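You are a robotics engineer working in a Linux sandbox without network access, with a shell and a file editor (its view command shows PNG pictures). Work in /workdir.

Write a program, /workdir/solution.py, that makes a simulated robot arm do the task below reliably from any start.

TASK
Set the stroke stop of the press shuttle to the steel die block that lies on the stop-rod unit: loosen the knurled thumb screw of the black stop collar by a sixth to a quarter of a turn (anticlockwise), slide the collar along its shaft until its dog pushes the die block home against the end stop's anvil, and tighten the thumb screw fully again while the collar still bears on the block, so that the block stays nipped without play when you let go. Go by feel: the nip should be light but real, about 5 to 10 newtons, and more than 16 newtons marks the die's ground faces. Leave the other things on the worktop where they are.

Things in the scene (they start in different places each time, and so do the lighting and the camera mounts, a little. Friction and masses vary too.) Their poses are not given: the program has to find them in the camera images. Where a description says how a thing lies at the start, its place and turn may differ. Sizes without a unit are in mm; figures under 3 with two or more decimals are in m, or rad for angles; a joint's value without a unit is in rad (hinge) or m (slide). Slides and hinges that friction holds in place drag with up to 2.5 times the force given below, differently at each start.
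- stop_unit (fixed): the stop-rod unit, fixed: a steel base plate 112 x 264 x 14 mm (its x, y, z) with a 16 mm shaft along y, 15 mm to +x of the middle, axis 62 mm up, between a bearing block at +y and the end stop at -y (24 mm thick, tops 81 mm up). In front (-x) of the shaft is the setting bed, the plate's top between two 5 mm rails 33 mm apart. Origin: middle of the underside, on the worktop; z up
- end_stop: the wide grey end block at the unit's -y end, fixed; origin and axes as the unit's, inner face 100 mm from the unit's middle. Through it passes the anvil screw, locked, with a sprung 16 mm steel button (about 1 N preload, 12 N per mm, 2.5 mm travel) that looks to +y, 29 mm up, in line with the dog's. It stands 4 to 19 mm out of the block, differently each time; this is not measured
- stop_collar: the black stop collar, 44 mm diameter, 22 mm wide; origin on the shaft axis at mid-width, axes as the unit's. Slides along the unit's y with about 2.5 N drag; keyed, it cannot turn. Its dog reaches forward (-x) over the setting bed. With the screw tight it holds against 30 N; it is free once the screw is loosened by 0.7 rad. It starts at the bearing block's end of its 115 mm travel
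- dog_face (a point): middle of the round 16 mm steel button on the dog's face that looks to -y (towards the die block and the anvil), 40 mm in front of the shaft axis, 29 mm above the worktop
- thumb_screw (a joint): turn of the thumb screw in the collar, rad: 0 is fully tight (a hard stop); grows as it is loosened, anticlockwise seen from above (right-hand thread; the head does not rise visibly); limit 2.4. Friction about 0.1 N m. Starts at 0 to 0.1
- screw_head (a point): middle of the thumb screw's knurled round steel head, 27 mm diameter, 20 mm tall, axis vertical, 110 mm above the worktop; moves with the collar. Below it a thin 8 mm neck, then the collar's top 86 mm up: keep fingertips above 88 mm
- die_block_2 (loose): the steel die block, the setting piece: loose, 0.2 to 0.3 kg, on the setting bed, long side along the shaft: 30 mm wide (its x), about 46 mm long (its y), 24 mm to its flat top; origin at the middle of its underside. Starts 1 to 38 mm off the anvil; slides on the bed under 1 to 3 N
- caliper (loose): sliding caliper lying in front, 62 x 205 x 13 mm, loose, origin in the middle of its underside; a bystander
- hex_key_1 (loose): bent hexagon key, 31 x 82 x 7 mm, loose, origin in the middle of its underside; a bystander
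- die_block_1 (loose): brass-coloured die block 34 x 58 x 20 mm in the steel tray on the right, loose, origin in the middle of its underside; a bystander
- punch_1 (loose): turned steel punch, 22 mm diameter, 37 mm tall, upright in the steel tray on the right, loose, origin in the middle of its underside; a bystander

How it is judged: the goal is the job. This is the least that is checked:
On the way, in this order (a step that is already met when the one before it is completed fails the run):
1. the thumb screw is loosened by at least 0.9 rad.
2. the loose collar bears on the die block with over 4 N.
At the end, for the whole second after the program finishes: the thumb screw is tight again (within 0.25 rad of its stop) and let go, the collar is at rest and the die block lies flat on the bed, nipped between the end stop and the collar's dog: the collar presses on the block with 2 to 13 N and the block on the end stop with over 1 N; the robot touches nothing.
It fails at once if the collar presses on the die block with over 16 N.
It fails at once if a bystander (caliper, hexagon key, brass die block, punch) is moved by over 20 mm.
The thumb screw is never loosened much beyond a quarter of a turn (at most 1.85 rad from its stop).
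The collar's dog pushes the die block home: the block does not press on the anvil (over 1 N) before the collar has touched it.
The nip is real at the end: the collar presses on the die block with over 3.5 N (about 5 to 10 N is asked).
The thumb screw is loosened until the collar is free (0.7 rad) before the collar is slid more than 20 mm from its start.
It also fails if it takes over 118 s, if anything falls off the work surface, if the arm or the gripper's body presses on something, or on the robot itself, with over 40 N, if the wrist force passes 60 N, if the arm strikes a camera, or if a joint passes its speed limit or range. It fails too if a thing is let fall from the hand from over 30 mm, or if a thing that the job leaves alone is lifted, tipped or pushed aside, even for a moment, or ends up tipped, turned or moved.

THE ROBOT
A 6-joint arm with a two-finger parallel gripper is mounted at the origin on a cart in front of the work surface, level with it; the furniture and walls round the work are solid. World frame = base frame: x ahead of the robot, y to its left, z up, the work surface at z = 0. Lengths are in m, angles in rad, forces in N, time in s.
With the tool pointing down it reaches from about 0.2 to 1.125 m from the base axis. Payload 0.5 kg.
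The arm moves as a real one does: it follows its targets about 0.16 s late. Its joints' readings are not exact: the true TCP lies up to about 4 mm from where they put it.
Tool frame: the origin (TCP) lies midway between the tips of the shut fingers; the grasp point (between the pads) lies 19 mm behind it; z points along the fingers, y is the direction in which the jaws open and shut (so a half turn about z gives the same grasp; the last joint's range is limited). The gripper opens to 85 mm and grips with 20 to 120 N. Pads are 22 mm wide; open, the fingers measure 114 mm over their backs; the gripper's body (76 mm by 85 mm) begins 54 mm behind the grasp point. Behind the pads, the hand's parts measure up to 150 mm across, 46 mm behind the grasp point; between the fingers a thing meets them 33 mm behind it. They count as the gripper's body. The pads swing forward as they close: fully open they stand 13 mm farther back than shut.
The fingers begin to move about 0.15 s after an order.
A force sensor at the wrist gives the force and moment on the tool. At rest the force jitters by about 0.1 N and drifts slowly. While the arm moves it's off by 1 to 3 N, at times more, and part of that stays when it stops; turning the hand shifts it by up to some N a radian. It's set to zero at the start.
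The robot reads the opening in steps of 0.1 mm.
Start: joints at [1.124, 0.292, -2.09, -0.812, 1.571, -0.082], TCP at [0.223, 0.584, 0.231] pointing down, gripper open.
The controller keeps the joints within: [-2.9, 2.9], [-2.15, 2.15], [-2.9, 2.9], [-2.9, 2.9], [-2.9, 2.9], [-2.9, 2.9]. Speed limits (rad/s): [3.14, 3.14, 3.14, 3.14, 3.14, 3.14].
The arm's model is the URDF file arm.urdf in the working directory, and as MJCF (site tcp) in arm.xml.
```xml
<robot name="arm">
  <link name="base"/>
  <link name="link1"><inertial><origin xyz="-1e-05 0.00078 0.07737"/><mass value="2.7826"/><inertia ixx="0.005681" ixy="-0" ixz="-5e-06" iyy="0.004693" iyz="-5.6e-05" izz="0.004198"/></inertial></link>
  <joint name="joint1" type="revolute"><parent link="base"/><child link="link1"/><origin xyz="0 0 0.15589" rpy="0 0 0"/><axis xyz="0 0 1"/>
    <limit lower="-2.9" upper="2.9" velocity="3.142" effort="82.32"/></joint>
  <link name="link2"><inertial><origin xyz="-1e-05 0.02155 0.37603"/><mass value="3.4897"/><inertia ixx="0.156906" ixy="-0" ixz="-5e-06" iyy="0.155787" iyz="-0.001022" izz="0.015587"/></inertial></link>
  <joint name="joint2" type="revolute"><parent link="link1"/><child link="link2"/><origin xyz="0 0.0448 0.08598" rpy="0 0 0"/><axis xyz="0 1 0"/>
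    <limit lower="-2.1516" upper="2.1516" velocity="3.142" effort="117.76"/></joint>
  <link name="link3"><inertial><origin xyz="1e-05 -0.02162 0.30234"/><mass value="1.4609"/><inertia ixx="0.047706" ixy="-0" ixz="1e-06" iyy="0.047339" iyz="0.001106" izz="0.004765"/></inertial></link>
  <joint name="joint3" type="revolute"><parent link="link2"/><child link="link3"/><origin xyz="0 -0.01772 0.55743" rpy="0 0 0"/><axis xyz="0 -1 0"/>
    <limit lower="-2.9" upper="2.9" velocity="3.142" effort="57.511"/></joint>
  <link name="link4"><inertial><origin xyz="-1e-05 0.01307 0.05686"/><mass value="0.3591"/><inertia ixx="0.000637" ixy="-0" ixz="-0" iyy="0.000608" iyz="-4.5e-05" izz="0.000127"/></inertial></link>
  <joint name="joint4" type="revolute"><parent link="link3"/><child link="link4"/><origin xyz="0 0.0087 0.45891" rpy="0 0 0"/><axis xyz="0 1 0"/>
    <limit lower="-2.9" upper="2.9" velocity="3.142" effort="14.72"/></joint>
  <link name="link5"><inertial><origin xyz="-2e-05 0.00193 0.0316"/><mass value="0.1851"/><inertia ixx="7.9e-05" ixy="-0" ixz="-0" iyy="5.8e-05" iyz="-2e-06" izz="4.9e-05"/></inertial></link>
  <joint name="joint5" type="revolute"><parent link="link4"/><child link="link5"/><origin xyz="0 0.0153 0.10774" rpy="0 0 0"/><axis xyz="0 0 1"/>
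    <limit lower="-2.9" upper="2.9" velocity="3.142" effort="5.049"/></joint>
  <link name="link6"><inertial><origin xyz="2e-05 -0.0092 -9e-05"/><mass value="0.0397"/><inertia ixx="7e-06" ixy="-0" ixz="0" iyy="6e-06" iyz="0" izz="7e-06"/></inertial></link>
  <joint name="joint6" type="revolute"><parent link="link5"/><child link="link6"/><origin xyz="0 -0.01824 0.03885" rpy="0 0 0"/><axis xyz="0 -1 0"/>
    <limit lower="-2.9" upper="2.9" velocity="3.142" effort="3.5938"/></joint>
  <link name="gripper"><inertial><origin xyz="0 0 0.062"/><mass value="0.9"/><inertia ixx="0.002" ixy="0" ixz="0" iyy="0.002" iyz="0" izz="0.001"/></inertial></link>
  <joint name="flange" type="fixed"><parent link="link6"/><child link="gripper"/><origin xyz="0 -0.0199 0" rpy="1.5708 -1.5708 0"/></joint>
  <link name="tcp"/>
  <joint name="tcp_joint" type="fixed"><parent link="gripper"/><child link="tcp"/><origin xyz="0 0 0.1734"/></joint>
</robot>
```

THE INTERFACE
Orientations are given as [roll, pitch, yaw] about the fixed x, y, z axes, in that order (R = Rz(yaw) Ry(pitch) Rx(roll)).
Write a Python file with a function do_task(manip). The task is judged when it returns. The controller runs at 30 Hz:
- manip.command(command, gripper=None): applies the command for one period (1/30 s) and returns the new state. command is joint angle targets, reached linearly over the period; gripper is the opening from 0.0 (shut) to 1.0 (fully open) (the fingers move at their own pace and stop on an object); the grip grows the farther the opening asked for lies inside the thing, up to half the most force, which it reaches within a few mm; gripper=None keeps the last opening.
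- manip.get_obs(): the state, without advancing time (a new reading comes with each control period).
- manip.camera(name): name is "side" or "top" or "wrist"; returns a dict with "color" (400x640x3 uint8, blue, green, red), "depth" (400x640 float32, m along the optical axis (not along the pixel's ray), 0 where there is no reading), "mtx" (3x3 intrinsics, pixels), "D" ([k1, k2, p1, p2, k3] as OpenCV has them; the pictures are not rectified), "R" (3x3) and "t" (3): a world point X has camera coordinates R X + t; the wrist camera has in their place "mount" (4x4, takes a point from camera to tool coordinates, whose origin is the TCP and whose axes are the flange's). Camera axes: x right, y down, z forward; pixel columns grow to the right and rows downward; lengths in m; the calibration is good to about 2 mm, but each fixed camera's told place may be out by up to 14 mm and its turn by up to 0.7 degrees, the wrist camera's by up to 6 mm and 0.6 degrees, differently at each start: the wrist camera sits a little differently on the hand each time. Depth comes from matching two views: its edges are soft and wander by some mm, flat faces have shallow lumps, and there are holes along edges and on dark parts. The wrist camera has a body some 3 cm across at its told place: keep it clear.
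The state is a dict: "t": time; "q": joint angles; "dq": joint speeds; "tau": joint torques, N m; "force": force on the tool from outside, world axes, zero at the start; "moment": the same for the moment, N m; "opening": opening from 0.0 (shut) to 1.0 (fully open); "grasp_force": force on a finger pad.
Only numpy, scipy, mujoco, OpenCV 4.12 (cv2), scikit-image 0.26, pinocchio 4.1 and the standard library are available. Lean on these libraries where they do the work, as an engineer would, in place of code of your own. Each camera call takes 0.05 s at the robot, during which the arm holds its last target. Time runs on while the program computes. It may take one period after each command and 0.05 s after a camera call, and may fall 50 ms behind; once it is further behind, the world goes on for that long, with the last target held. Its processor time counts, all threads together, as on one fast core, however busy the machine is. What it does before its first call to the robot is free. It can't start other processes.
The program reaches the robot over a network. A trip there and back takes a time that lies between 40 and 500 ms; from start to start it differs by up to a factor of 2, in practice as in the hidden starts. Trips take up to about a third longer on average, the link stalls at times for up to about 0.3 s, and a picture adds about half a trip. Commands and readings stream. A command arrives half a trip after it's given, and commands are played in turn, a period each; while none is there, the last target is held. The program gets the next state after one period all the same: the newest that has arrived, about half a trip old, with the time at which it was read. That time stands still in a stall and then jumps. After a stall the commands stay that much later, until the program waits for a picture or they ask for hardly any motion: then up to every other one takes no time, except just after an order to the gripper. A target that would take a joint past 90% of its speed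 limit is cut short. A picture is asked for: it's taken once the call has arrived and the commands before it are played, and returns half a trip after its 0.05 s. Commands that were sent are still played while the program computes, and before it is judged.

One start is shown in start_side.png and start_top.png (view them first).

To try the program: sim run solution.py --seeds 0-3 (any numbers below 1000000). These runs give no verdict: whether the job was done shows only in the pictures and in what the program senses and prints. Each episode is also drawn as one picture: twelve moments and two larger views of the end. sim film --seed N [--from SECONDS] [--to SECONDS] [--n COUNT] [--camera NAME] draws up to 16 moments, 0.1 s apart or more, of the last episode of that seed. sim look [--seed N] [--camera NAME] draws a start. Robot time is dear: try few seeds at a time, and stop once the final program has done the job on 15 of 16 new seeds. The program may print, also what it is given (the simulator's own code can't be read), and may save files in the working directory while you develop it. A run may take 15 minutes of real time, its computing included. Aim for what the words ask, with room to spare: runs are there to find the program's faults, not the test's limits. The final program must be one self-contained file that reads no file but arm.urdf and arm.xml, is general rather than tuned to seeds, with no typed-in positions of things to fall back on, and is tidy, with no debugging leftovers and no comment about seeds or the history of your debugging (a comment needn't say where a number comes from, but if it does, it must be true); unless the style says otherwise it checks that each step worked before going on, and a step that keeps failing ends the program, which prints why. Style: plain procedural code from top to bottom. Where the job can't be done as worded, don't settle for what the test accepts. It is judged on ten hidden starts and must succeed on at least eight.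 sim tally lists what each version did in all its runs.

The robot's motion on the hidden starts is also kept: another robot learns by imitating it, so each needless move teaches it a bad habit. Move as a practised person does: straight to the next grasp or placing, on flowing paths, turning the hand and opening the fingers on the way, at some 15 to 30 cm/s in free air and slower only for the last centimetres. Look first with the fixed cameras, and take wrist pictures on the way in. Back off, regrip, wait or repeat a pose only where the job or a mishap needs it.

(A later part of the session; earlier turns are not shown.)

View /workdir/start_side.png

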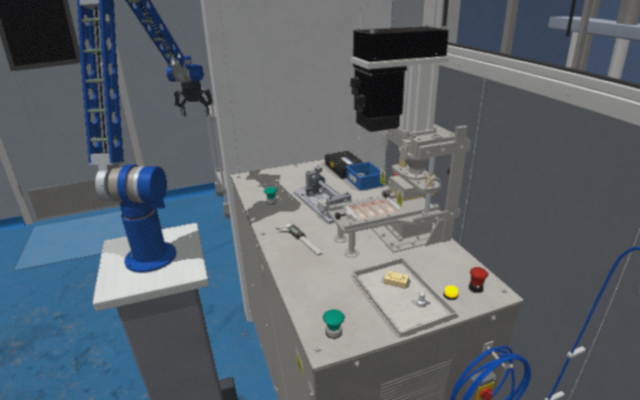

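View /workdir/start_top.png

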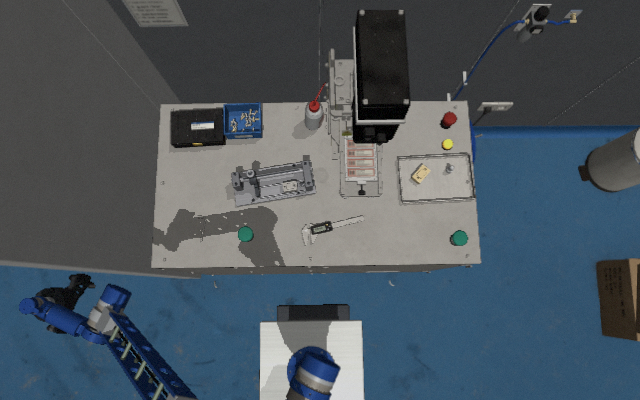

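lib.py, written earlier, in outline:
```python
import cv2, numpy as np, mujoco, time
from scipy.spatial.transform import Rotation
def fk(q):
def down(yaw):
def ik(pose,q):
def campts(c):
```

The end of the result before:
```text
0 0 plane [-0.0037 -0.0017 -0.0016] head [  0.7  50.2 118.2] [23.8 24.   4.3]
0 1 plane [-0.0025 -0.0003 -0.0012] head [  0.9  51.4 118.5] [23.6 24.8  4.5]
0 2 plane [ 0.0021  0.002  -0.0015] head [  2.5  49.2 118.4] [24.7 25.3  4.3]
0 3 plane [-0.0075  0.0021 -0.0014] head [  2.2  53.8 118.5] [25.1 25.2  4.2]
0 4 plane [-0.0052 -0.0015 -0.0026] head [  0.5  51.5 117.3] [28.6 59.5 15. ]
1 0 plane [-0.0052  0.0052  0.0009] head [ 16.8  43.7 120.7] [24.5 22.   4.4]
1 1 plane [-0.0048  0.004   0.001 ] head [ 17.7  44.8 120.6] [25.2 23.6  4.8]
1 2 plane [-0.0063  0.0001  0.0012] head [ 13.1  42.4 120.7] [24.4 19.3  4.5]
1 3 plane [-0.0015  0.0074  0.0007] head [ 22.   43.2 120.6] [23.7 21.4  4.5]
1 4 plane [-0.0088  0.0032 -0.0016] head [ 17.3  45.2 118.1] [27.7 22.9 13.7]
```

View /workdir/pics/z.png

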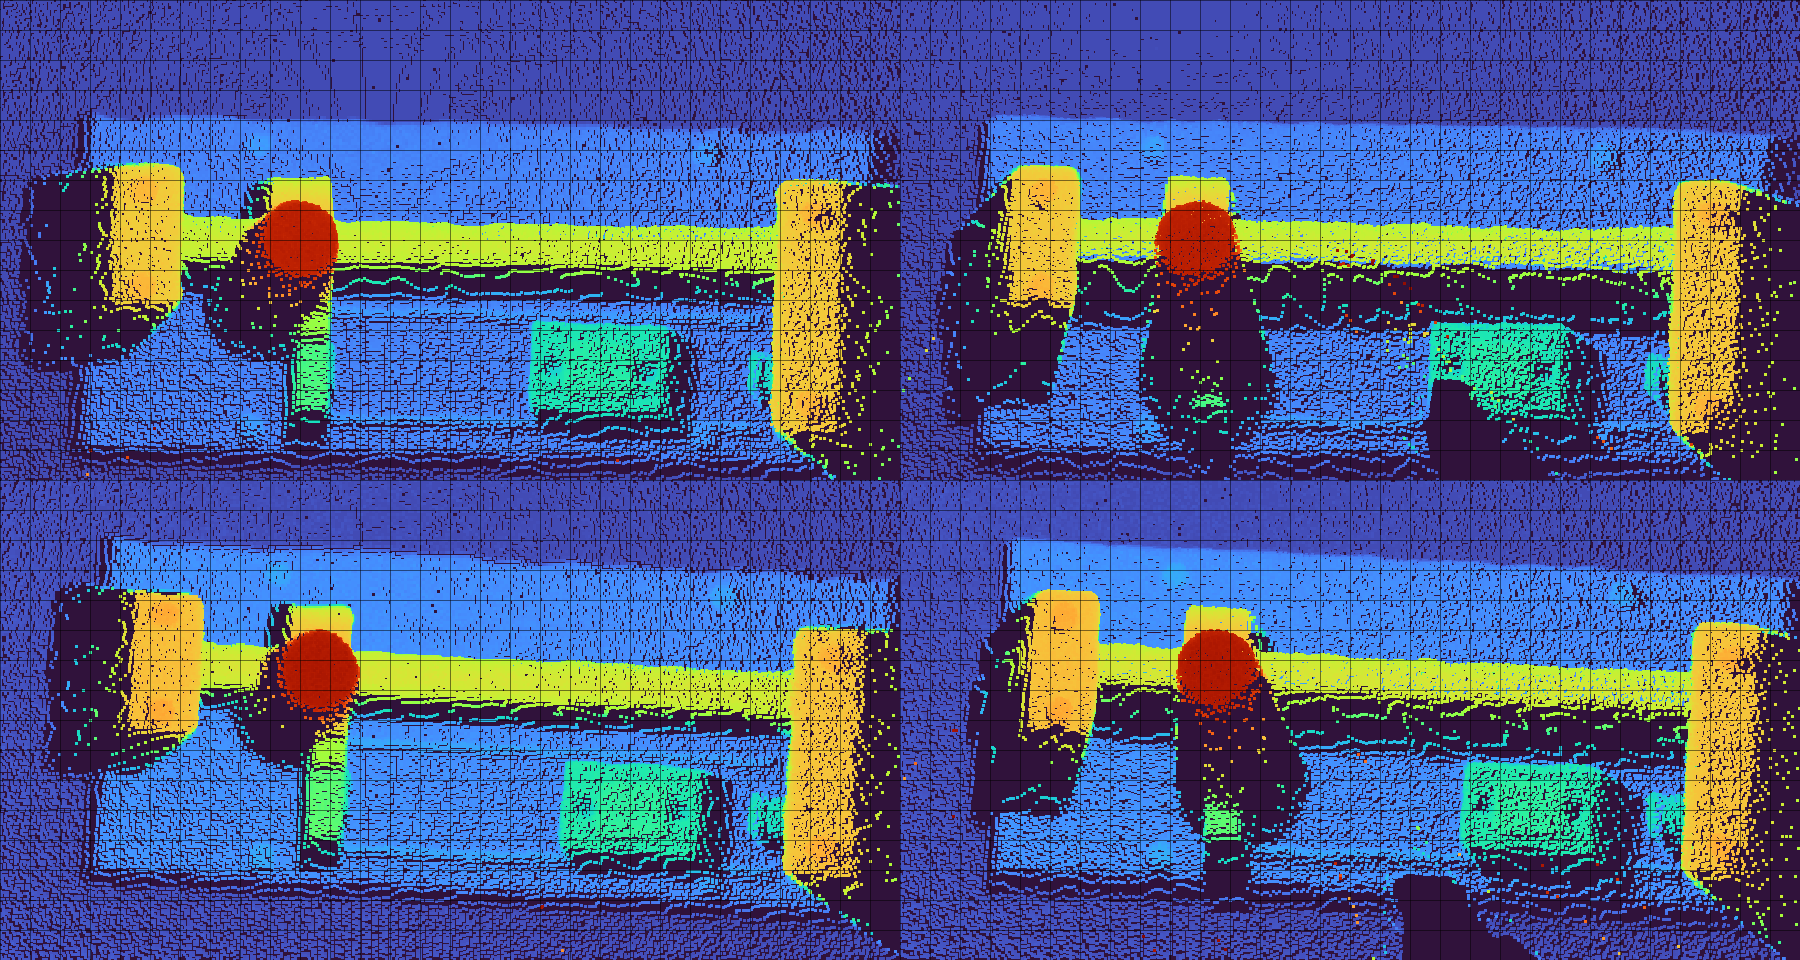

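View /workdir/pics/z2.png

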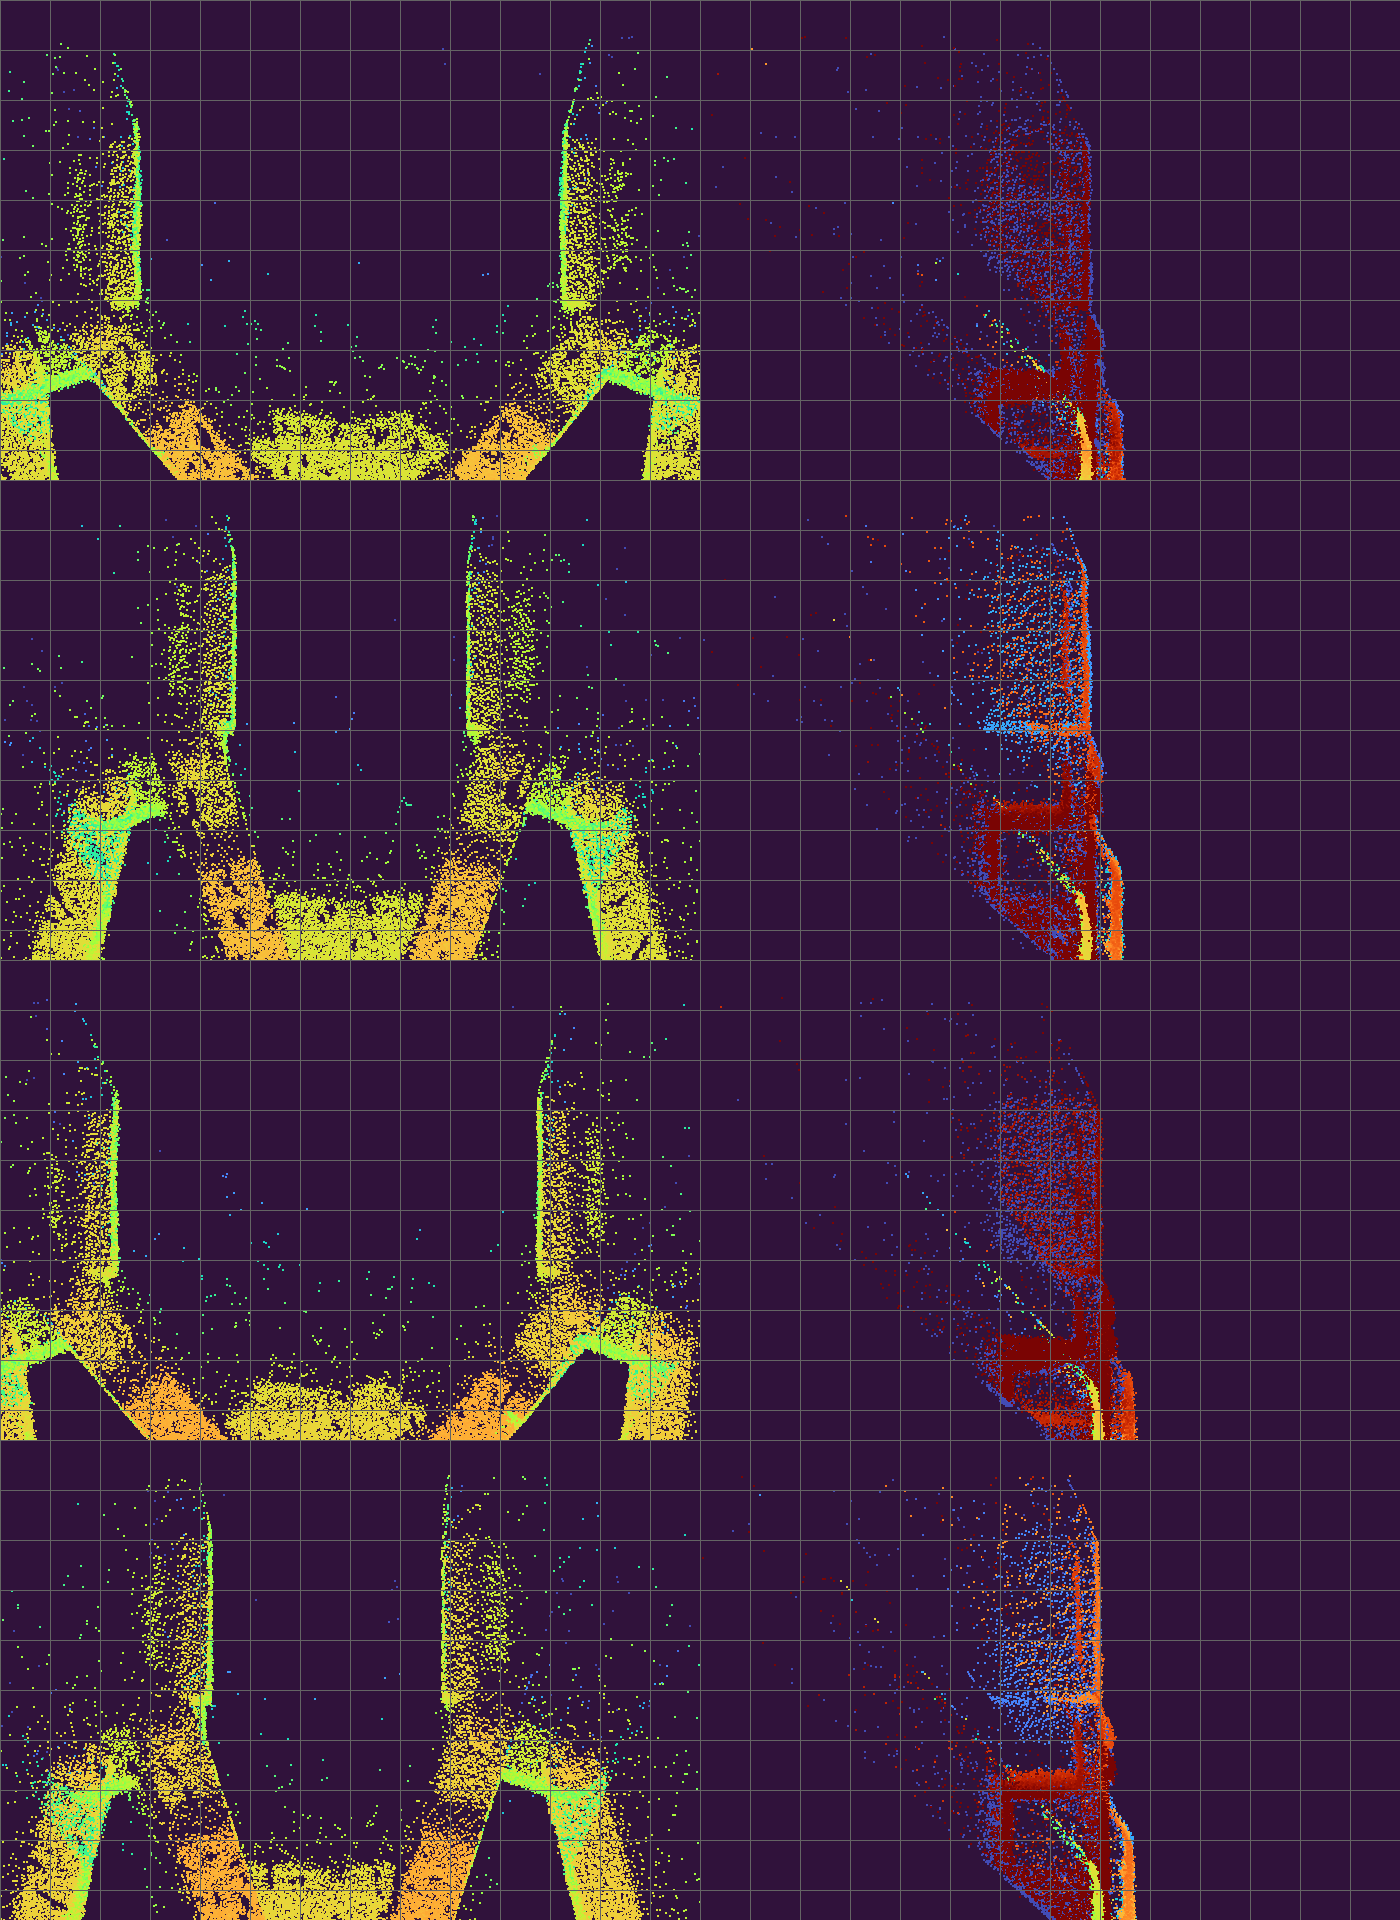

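```bash
cd /workdir; cat > v5.py <<'E'
from lib import *
import pickle,glob
o=[]
for n,f in enumerate(sorted(glob.glob('data/e1*'))):
    d=pickle.load(open(f,'rb'));c,a=d['unit'];row=[];row2=[]
    for k,(w,ob) in enumerate(d['pics']):
        p,R=fk(ob['q']);M=w['mount'];Rc=R@M[:3,:3];pc=R@M[:3,3]+p;P=campts(w)@Rc.T+pc
        h=P[(w['depth']>0)&(np.hypot(*(P[...,:2]-c).transpose(2,0,1))<.08)&(P[...,2]>.112)&(P[...,2]<.123)];h=np.median(h,0)
        g=np.arange(-90,90)*.00025;X,Y=np.meshgrid(g,g,indexing='ij');G=np.stack([h[0]-X,h[1]-Y,0*X+h[2]],-1).reshape(-1,3)
        uv=cv2.projectPoints((G-pc)@Rc,np.zeros(3),np.zeros(3),w['mtx'],w['D'])[0].reshape(180,180,2).astype('f4')
        row.append(cv2.resize(cv2.remap(w['color'],uv,None,cv2.INTER_CUBIC),None,fx=2,fy=2))
        z=cv2.remap(P[...,2].astype('f4'),uv,None,cv2.INTER_NEAREST);row2.append(cv2.resize(cv2.applyColorMap(np.clip((z-.09)/.035*255,0,255).astype('u1'),cv2.COLORMAP_TURBO),None,fx=2,fy=2))
    o+=[np.hstack(row),np.hstack(row2)]
cv2.imwrite('pics/z.png',np.vstack(o))
E
python3 v5.py
```

View /workdir/pics/z.png

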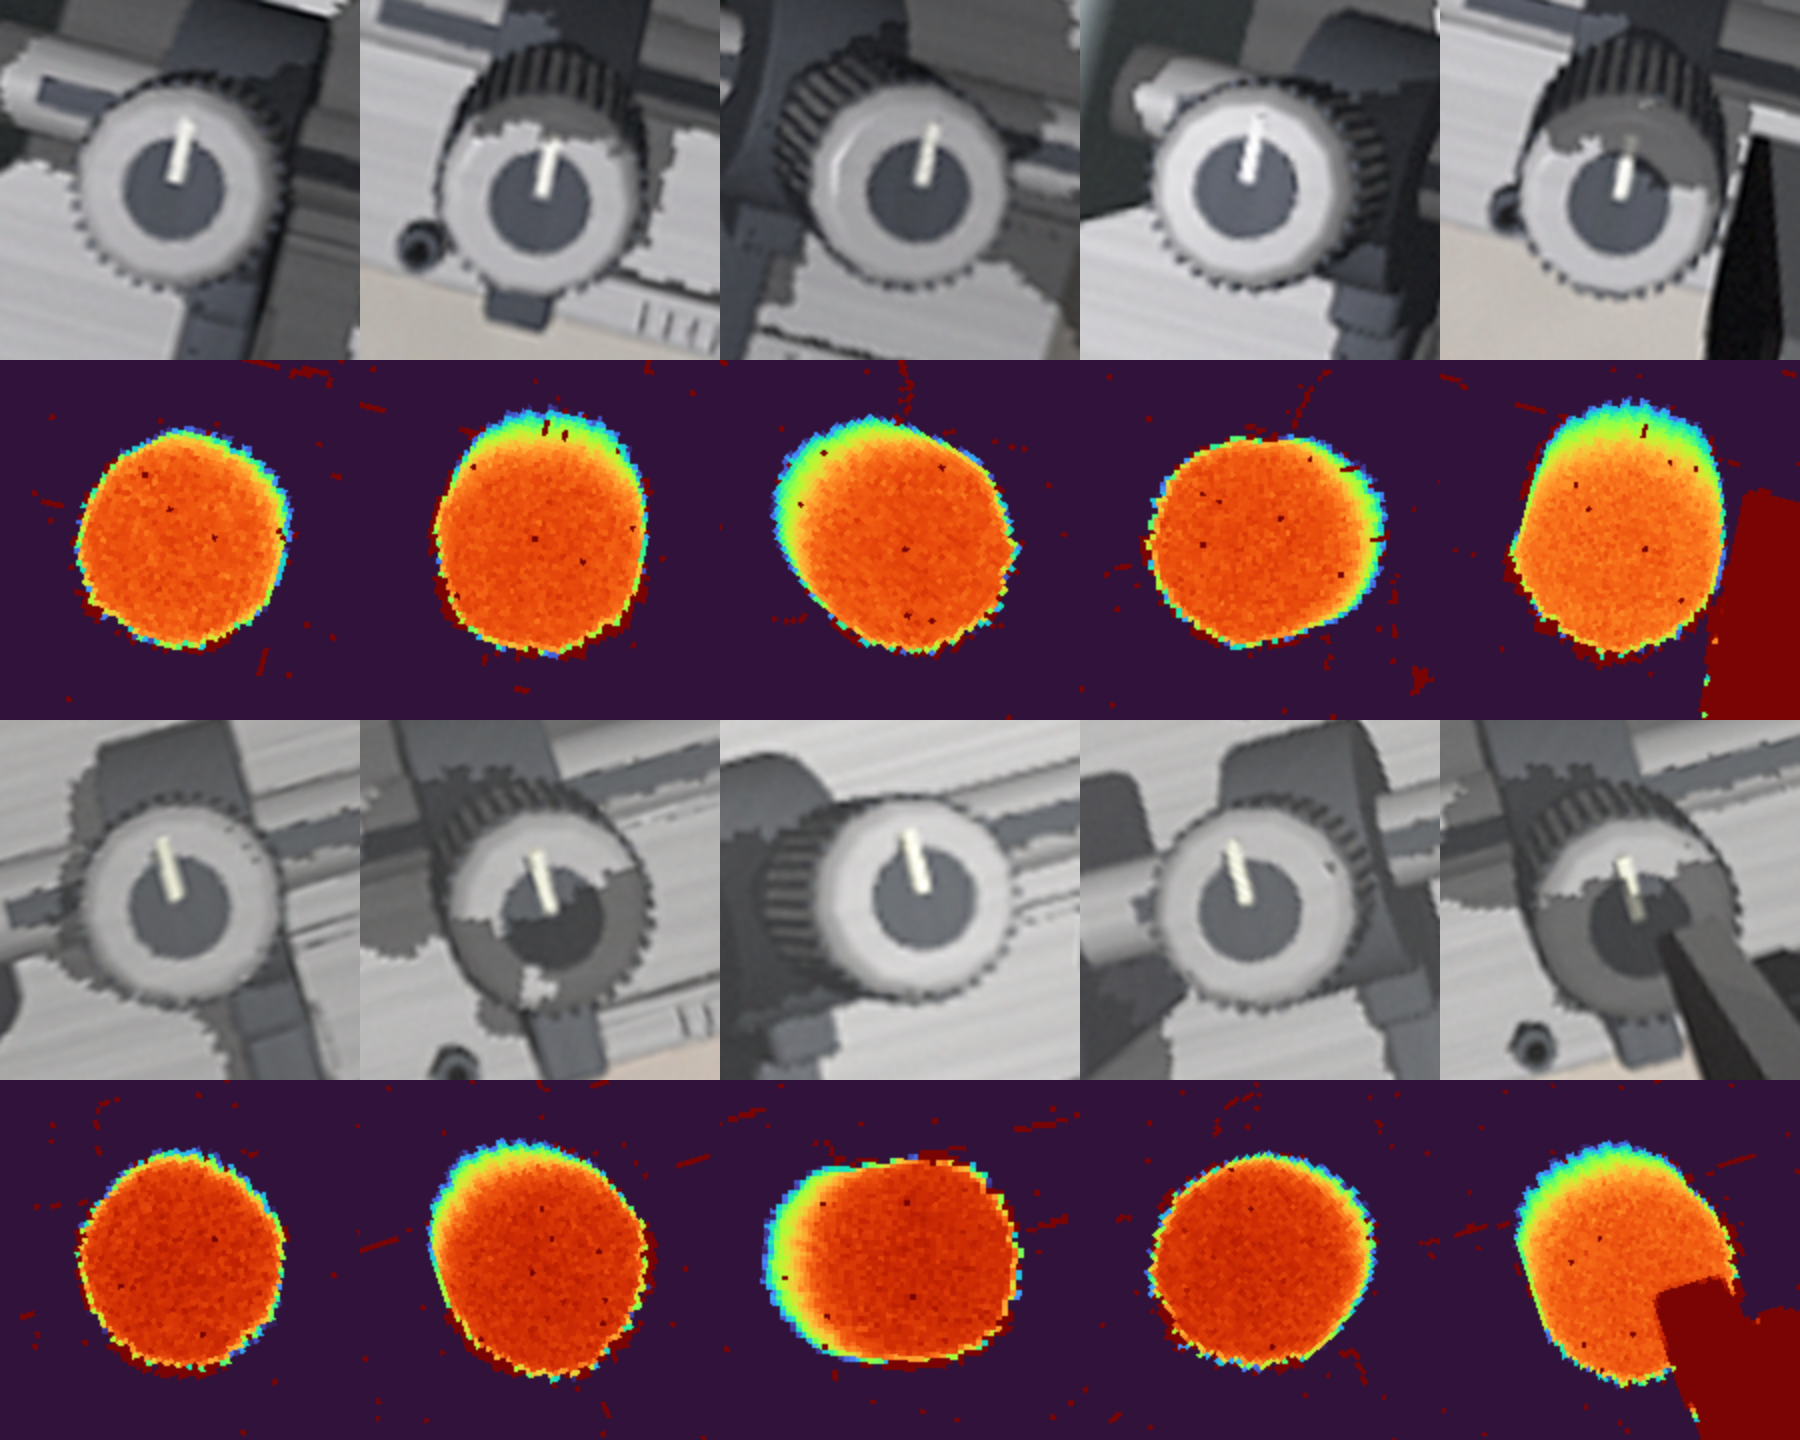

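```bash
cd /workdir; cat >> lib.py <<'E'
from scipy.optimize import least_squares
from scipy.ndimage import map_coordinates
def rot2(a):return np.array([[np.cos(a),-np.sin(a)],[np.sin(a),np.cos(a)]])
def plane(P,band):
    Q=P[abs(P[:,2])<band][::5];k=abs(Q[:,2]-np.median(Q[:,2]))<band/3;A=np.c_[Q[:,:2],np.ones(len(Q))]
    for tol in(.005,.003,.002,.002):
        w=np.linalg.lstsq(A[k],Q[k,2],rcond=None)[0];k=abs(A@w-Q[:,2])<tol
    return w
def fine(w,ob,c,a,PADX=.0100):
    p,R=fk(ob['q']);M=w['mount'];C=campts(w)[w['depth']>0];T=C@M[:3,:3].T+M[:3,3]
    half=ob['opening']*.0425;info={}
    F=T[(T[:,2]>-.038)&(T[:,2]<-.018)&(abs(T[:,0])<.02)&(abs(abs(T[:,1])-half)<.015)];pads=[]
    for s in(1,-1):
        G=F[F[:,1]*s>0];x=np.percentile(G[:,0],85)
        y=np.median(G[(G[:,0]<x-.004)&(G[:,0]>x-.014),1])
        for _ in range(2):y=np.median(G[(G[:,0]<x-.004)&(G[:,0]>x-.014)&(abs(G[:,1]-y)<.001),1])
        out=(G[:,1]-y)*s;x=np.median(G[(out>.001)&(out<.004),0]);pads.append((x,y))
    info['pads']=np.round(np.array(pads)*1e3,2).ravel()
    off=np.r_[np.mean(pads,0)-[PADX,0],0]
    Rc=R@M[:3,:3];pc=R@(M[:3,3]-off)+p;P=C@Rc.T+pc
    pl=plane(P[np.hypot(*(P[:,:2]-c).T)<.25],.02);Rt=cv2.Rodrigues(np.array([-pl[1],pl[0],0]))[0];piv=p+R@[0,0,-.028]
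    Rc=Rt@Rc;pc=Rt@(pc-piv)+piv;P=C@Rc.T+pc;pl2=plane(P[np.hypot(*(P[:,:2]-c).T)<.25],.02);dz=pl2@np.r_[c,1];pc[2]-=dz;P[:,2]-=dz
    info['tilt']=pl[:2].round(4);info['dz']=round(dz*1e3,1)
    U=np.c_[(P[:,:2]-c)@rot2(a),P[:,2]];k=(abs(U[:,0]-.015)<.05)&(abs(U[:,1]-.05)<.05)&(abs(U[:,2]-.12)<.003);h=np.median(P[k],0)
    k&=np.hypot(*(P[:,:2]-h[:2]).T)<.009;h[2]=np.median(P[k,2])
    grey=np.log(w['color'].mean(2)+5);ang=np.arange(48)*np.pi/24;ring=np.c_[np.cos(ang),np.sin(ang),0*ang]
    for step in(.0004,.00008):
        g=np.arange(-7,8)*step;cand=h+np.stack(np.meshgrid(g,g,[0]),-1).reshape(-1,3);v=[]
        for r in(.0058,.0070):
            uv=cv2.projectPoints(((cand[:,None]+r*ring).reshape(-1,3)-pc)@Rc,np.zeros(3),np.zeros(3),w['mtx'],w['D'])[0][:,0]
            v.append(map_coordinates(grey,uv.T[::-1],order=1).reshape(len(cand),-1))
        sc=np.sqrt(np.clip(v[1]-v[0],0,.8)).mean(1);h=cand[sc.argmax()]
    info['sc']=sc.max().round(2)
    hu=(h[:2]-c)@rot2(a);S=U[(abs(U[:,0]-hu[0])<.02)&(abs(U[:,2]-.068)<.005)&(U[:,1]<hu[1]-.02)&(U[:,1]>hu[1]-.135)]
    r=least_squares(lambda v:np.hypot(S[:,0]-v[0]-v[1]*(S[:,1]-hu[1]),S[:,2]-v[2])-.008,[hu[0],0,.062],loss='cauchy',f_scale=.0004,x_scale=[1,10,1]);info['shaft']=((r.x-[hu[0],0,0])*1e3).round(1)
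    a2=a-np.arctan(r.x[1]);V=np.c_[(P[:,:2]-h[:2])@rot2(a2),P[:,2]]
    lane=V[abs(V[:,0]+.04)<.01]
    B=lane[(abs(lane[:,2]-.038)<.002)&(lane[:,1]<-.025)&(lane[:,1]>-.15)]
    E=V[(abs(V[:,0]+.03)<.015)&(abs(V[:,2]-.081)<.002)&(V[:,1]<-.1)&(V[:,1]>-.2)]
    info['block']=(np.percentile(B[:,1],[98,50,2])*1e3).round(1);info['end']=(np.percentile(E[:,1],[98,2])*1e3).round(1)
    return h,a2,info,V
E
cat > v6.py <<'E'
from lib import *
import pickle,glob
o=[]
for n,f in enumerate(sorted(glob.glob('data/e1*'))):
    d=pickle.load(open(f,'rb'));c,a=d['unit']
    for k,(w,ob) in enumerate(d['pics']):
      try:
        h,a2,info,V=fine(w,ob,c,a);print(n,k,((h[:2]-c)@rot2(a)*1e3).round(2),h[2].round(4),a2.round(4),info)
        if k in(0,3):
            L=V[abs(V[:,0]+.04)<.005];im=np.zeros((400,1600,3),'u1');im[::80]=60;im[:,::80]=60
            for y,z in L[:,1:]:cv2.circle(im,(int((.02-y)*8000),int((.05-z)*8000)),1,(255,255,255))
            o.append(im)
      except Exception as e:print(n,k,repr(e))
cv2.imwrite('pics/z.png',np.vstack(o))
E
python3 v6.py
```

View /workdir/pics/z.png

```text
0 0 [ 2.91 50.49] 0.1203 -0.26 {'pads': array([  7.12,  42.67,   7.31, -42.64]), 'tilt': array([-0.0047, -0.0012]), 'dz': np.float64(-1.6), 'sc': np.float64(0.75), 'shaft': array([-0.5, 18.4, 62. ]), 'block': array([ -78.5,  -99.1, -122.5]), 'end': array([-160. , -180.5])}
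0 1 [ 2.28 51.05] 0.1202 -0.2637 {'pads': array([  7.  ,  42.74,   7.38, -42.62]), 'tilt': array([-0.0041, -0.0009]), 'dz': np.float64(-1.4), 'sc': np.float64(0.78), 'shaft': array([-0.3, 22.2, 62. ]), 'block': array([ -79.1, -102.1, -123.3]), 'end': array([-160.4, -180.2])}
0 2 IndexError('index -1 is out of bounds for axis 0 with size 0')
0 3 [ 2.94 51.89] 0.1202 -0.2682 {'pads': array([  7.15,  42.71,   7.3 , -42.65]), 'tilt': array([-0.0072,  0.0033]), 'dz': np.float64(-1.5), 'sc': np.float64(0.77), 'shaft': array([ 0.2, 26.6, 62. ]), 'block': array([ -79.8, -103. , -123.4]), 'end': array([-160.3, -166.3])}
0 4 [ 1.57 50.93] 0.1201 -0.261 {'pads': array([  6.98,  23.56,   7.49, -23.34]), 'tilt': array([-0.0069, -0.0011]), 'dz': np.float64(-2.8), 'sc': np.float64(0.77), 'shaft': array([-0.5, 19.4, 62. ]), 'block': array([ -78.8,  -96.5, -122.9]), 'end': array([-160., -180.])}
1 0 [17.63 38.38] 0.1199 0.2634 {'pads': array([  9.58,  37.91,   9.09, -47.3 ]), 'tilt': array([-0.0071,  0.0038]), 'dz': np.float64(1.2), 'sc': np.float64(0.67), 'shaft': array([-0.5, 45.1, 61.7]), 'block': array([ -84.3, -104.3, -129.3]), 'end': array([-160.3, -179.6])}
1 1 [17.34 38.83] 0.1199 0.2573 {'pads': array([  9.68,  37.87,   9.23, -47.3 ]), 'tilt': array([-0.0067,  0.0034]), 'dz': np.float64(1.2), 'sc': np.float64(0.65), 'shaft': array([-0.4, 51.1, 61.8]), 'block': array([ -84.9, -102.8, -128.3]), 'end': array([-160.1, -179.3])}
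1 2 IndexError('index -1 is out of bounds for axis 0 with size 0')
1 3 IndexError('index -1 is out of bounds for axis 0 with size 0')
1 4 [16.25 38.57] 0.1198 0.2602 {'pads': array([  9.44,  18.52,   9.39, -28.  ]), 'tilt': array([-0.0109,  0.0013]), 'dz': np.float64(-1.5), 'sc': np.float64(0.57), 'shaft': array([-0.6, 48.2, 61.7]), 'block': array([ -83.7, -101.8, -128.6]), 'end': array([-159.8, -179.5])}
```

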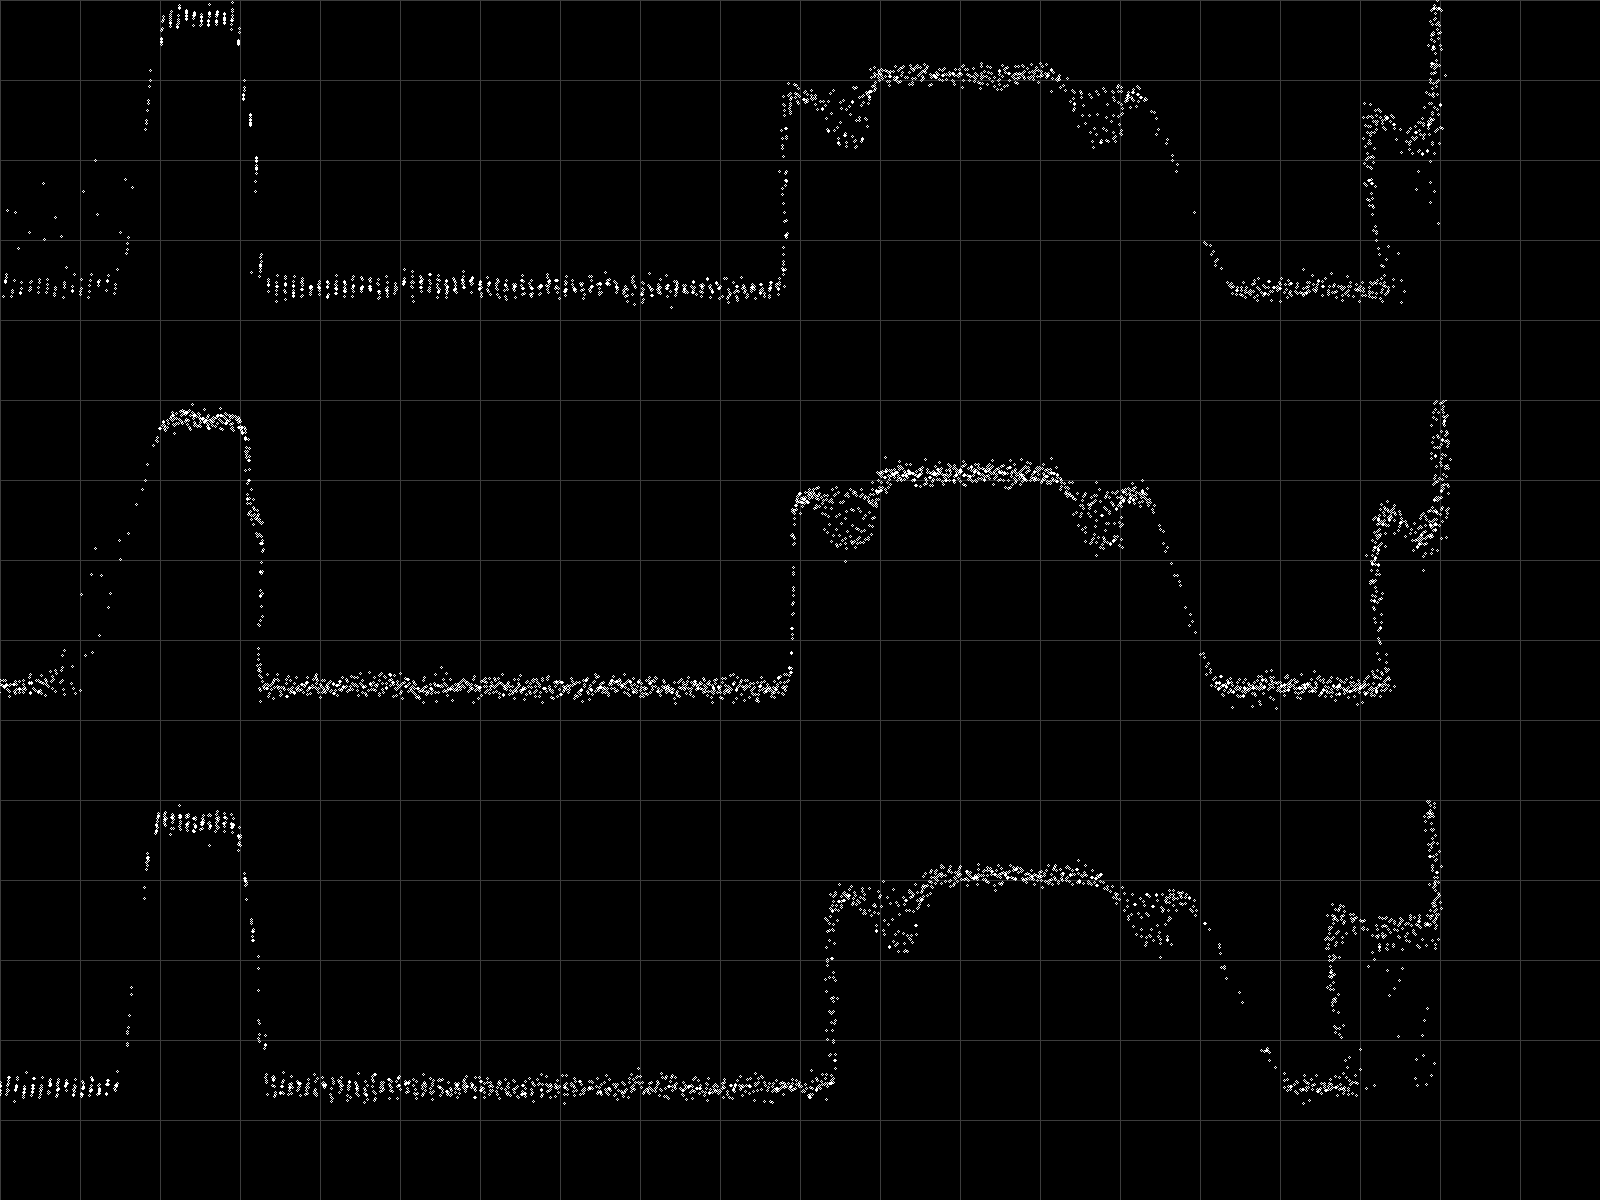

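```bash
cd /workdir; cat > plot.py <<'E'
import cv2,numpy as np
COL=[(0,0,220),(0,160,0),(220,0,0),(0,0,0),(200,0,200),(0,150,200)]
def panel(x,ys,title,W=1500,H=230,ylim=None):
    im=np.full((H,W,3),255,'u1');ys=np.asarray(ys,float).reshape(len(x),-1);x=np.asarray(x)
    lo,hi=ylim or (np.nanmin(ys),np.nanmax(ys));hi+=1e-6;X=lambda v:(60+(v-x.min())/np.ptp(x)*(W-70));Y=lambda v:H-18-(v-lo)/(hi-lo)*(H-36)
    def ticks(a,b,n):
        s=10**np.floor(np.log10((b-a)/n));s*=[k for k in(1,2,5,10) if (b-a)/(s*k)<=n][0];return np.arange(np.ceil(a/s)*s,b,s)
    for v in ticks(lo,hi,8):cv2.line(im,(60,int(Y(v))),(W,int(Y(v))),(215,)*3);cv2.putText(im,'%.4g'%round(v,8),(2,int(Y(v))+4),0,.4,(0,0,0))
    for v in ticks(x.min(),x.max(),30):cv2.line(im,(int(X(v)),0),(int(X(v)),H-18),(215,)*3);cv2.putText(im,'%.4g'%round(v,8),(int(X(v))-8,H-4),0,.4,(0,0,0))
    for i in range(ys.shape[1]):cv2.polylines(im,[np.c_[X(x),np.clip(Y(ys[:,i]),-5,H+5)].astype('i4')],False,COL[i%6],1,cv2.LINE_AA)
    cv2.putText(im,title,(70,13),0,.5,(0,0,0));return im
E
cat > v7.py <<'E'
from lib import *
from plot import *
import pickle,glob
o=[]
for n,f in enumerate(sorted(glob.glob('data/e1*'))):
    d=pickle.load(open(f,'rb'));L=d['log'];t=np.array([l[2]['t'] for l in L])
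    o+=[panel(t,[l[2]['force'] for l in L],'F'),panel(t,[l[2]['moment'] for l in L],'M'),panel(t,[(fk(l[2]['q'])[0]-l[0][:3])*1e3 for l in L],'err',ylim=(-3,3)),panel(t,[[l[0][3],l[2]['q'][0]-l[2]['q'][5],l[2]['opening']] for l in L],'yaw')]
    for w,ob in d['pics']:print(ob['t'],fk(ob['q'])[0].round(4),ob['dq'].round(3))
cv2.imwrite('pics/z.png',np.vstack(o))
E
python3 v7.py
```

View /workdir/pics/z.png

```text
4.975 [0.5979 0.1264 0.1899] [-0.     0.001  0.001  0.004 -0.    -0.   ]
7.1833 [0.6496 0.1477 0.1602] [-0.    -0.    -0.     0.001 -0.001  0.001]
9.4833 [0.6495 0.1477 0.1594] [ 0.     0.    -0.     0.001  0.    -0.001]
12.5667 [0.6495 0.1477 0.1594] [ 0.     0.     0.001 -0.    -0.     0.001]
14.9083 [0.6498 0.1477 0.1351] [-0.     0.002 -0.002  0.001  0.001  0.   ]
5.25 [0.5723 0.3295 0.19  ] [-0.001  0.     0.001 -0.     0.     0.   ]
7.5083 [0.6051 0.3747 0.1601] [ 0.001  0.    -0.001  0.002 -0.002 -0.   ]
10.0083 [0.6051 0.3747 0.1602] [-0.    -0.     0.001  0.    -0.    -0.001]
13.2583 [0.605  0.3746 0.1591] [ 0.     0.    -0.001  0.001  0.     0.   ]
15.7 [0.6053 0.3748 0.1352] [-0.     0.002 -0.003  0.001  0.001 -0.001]
```

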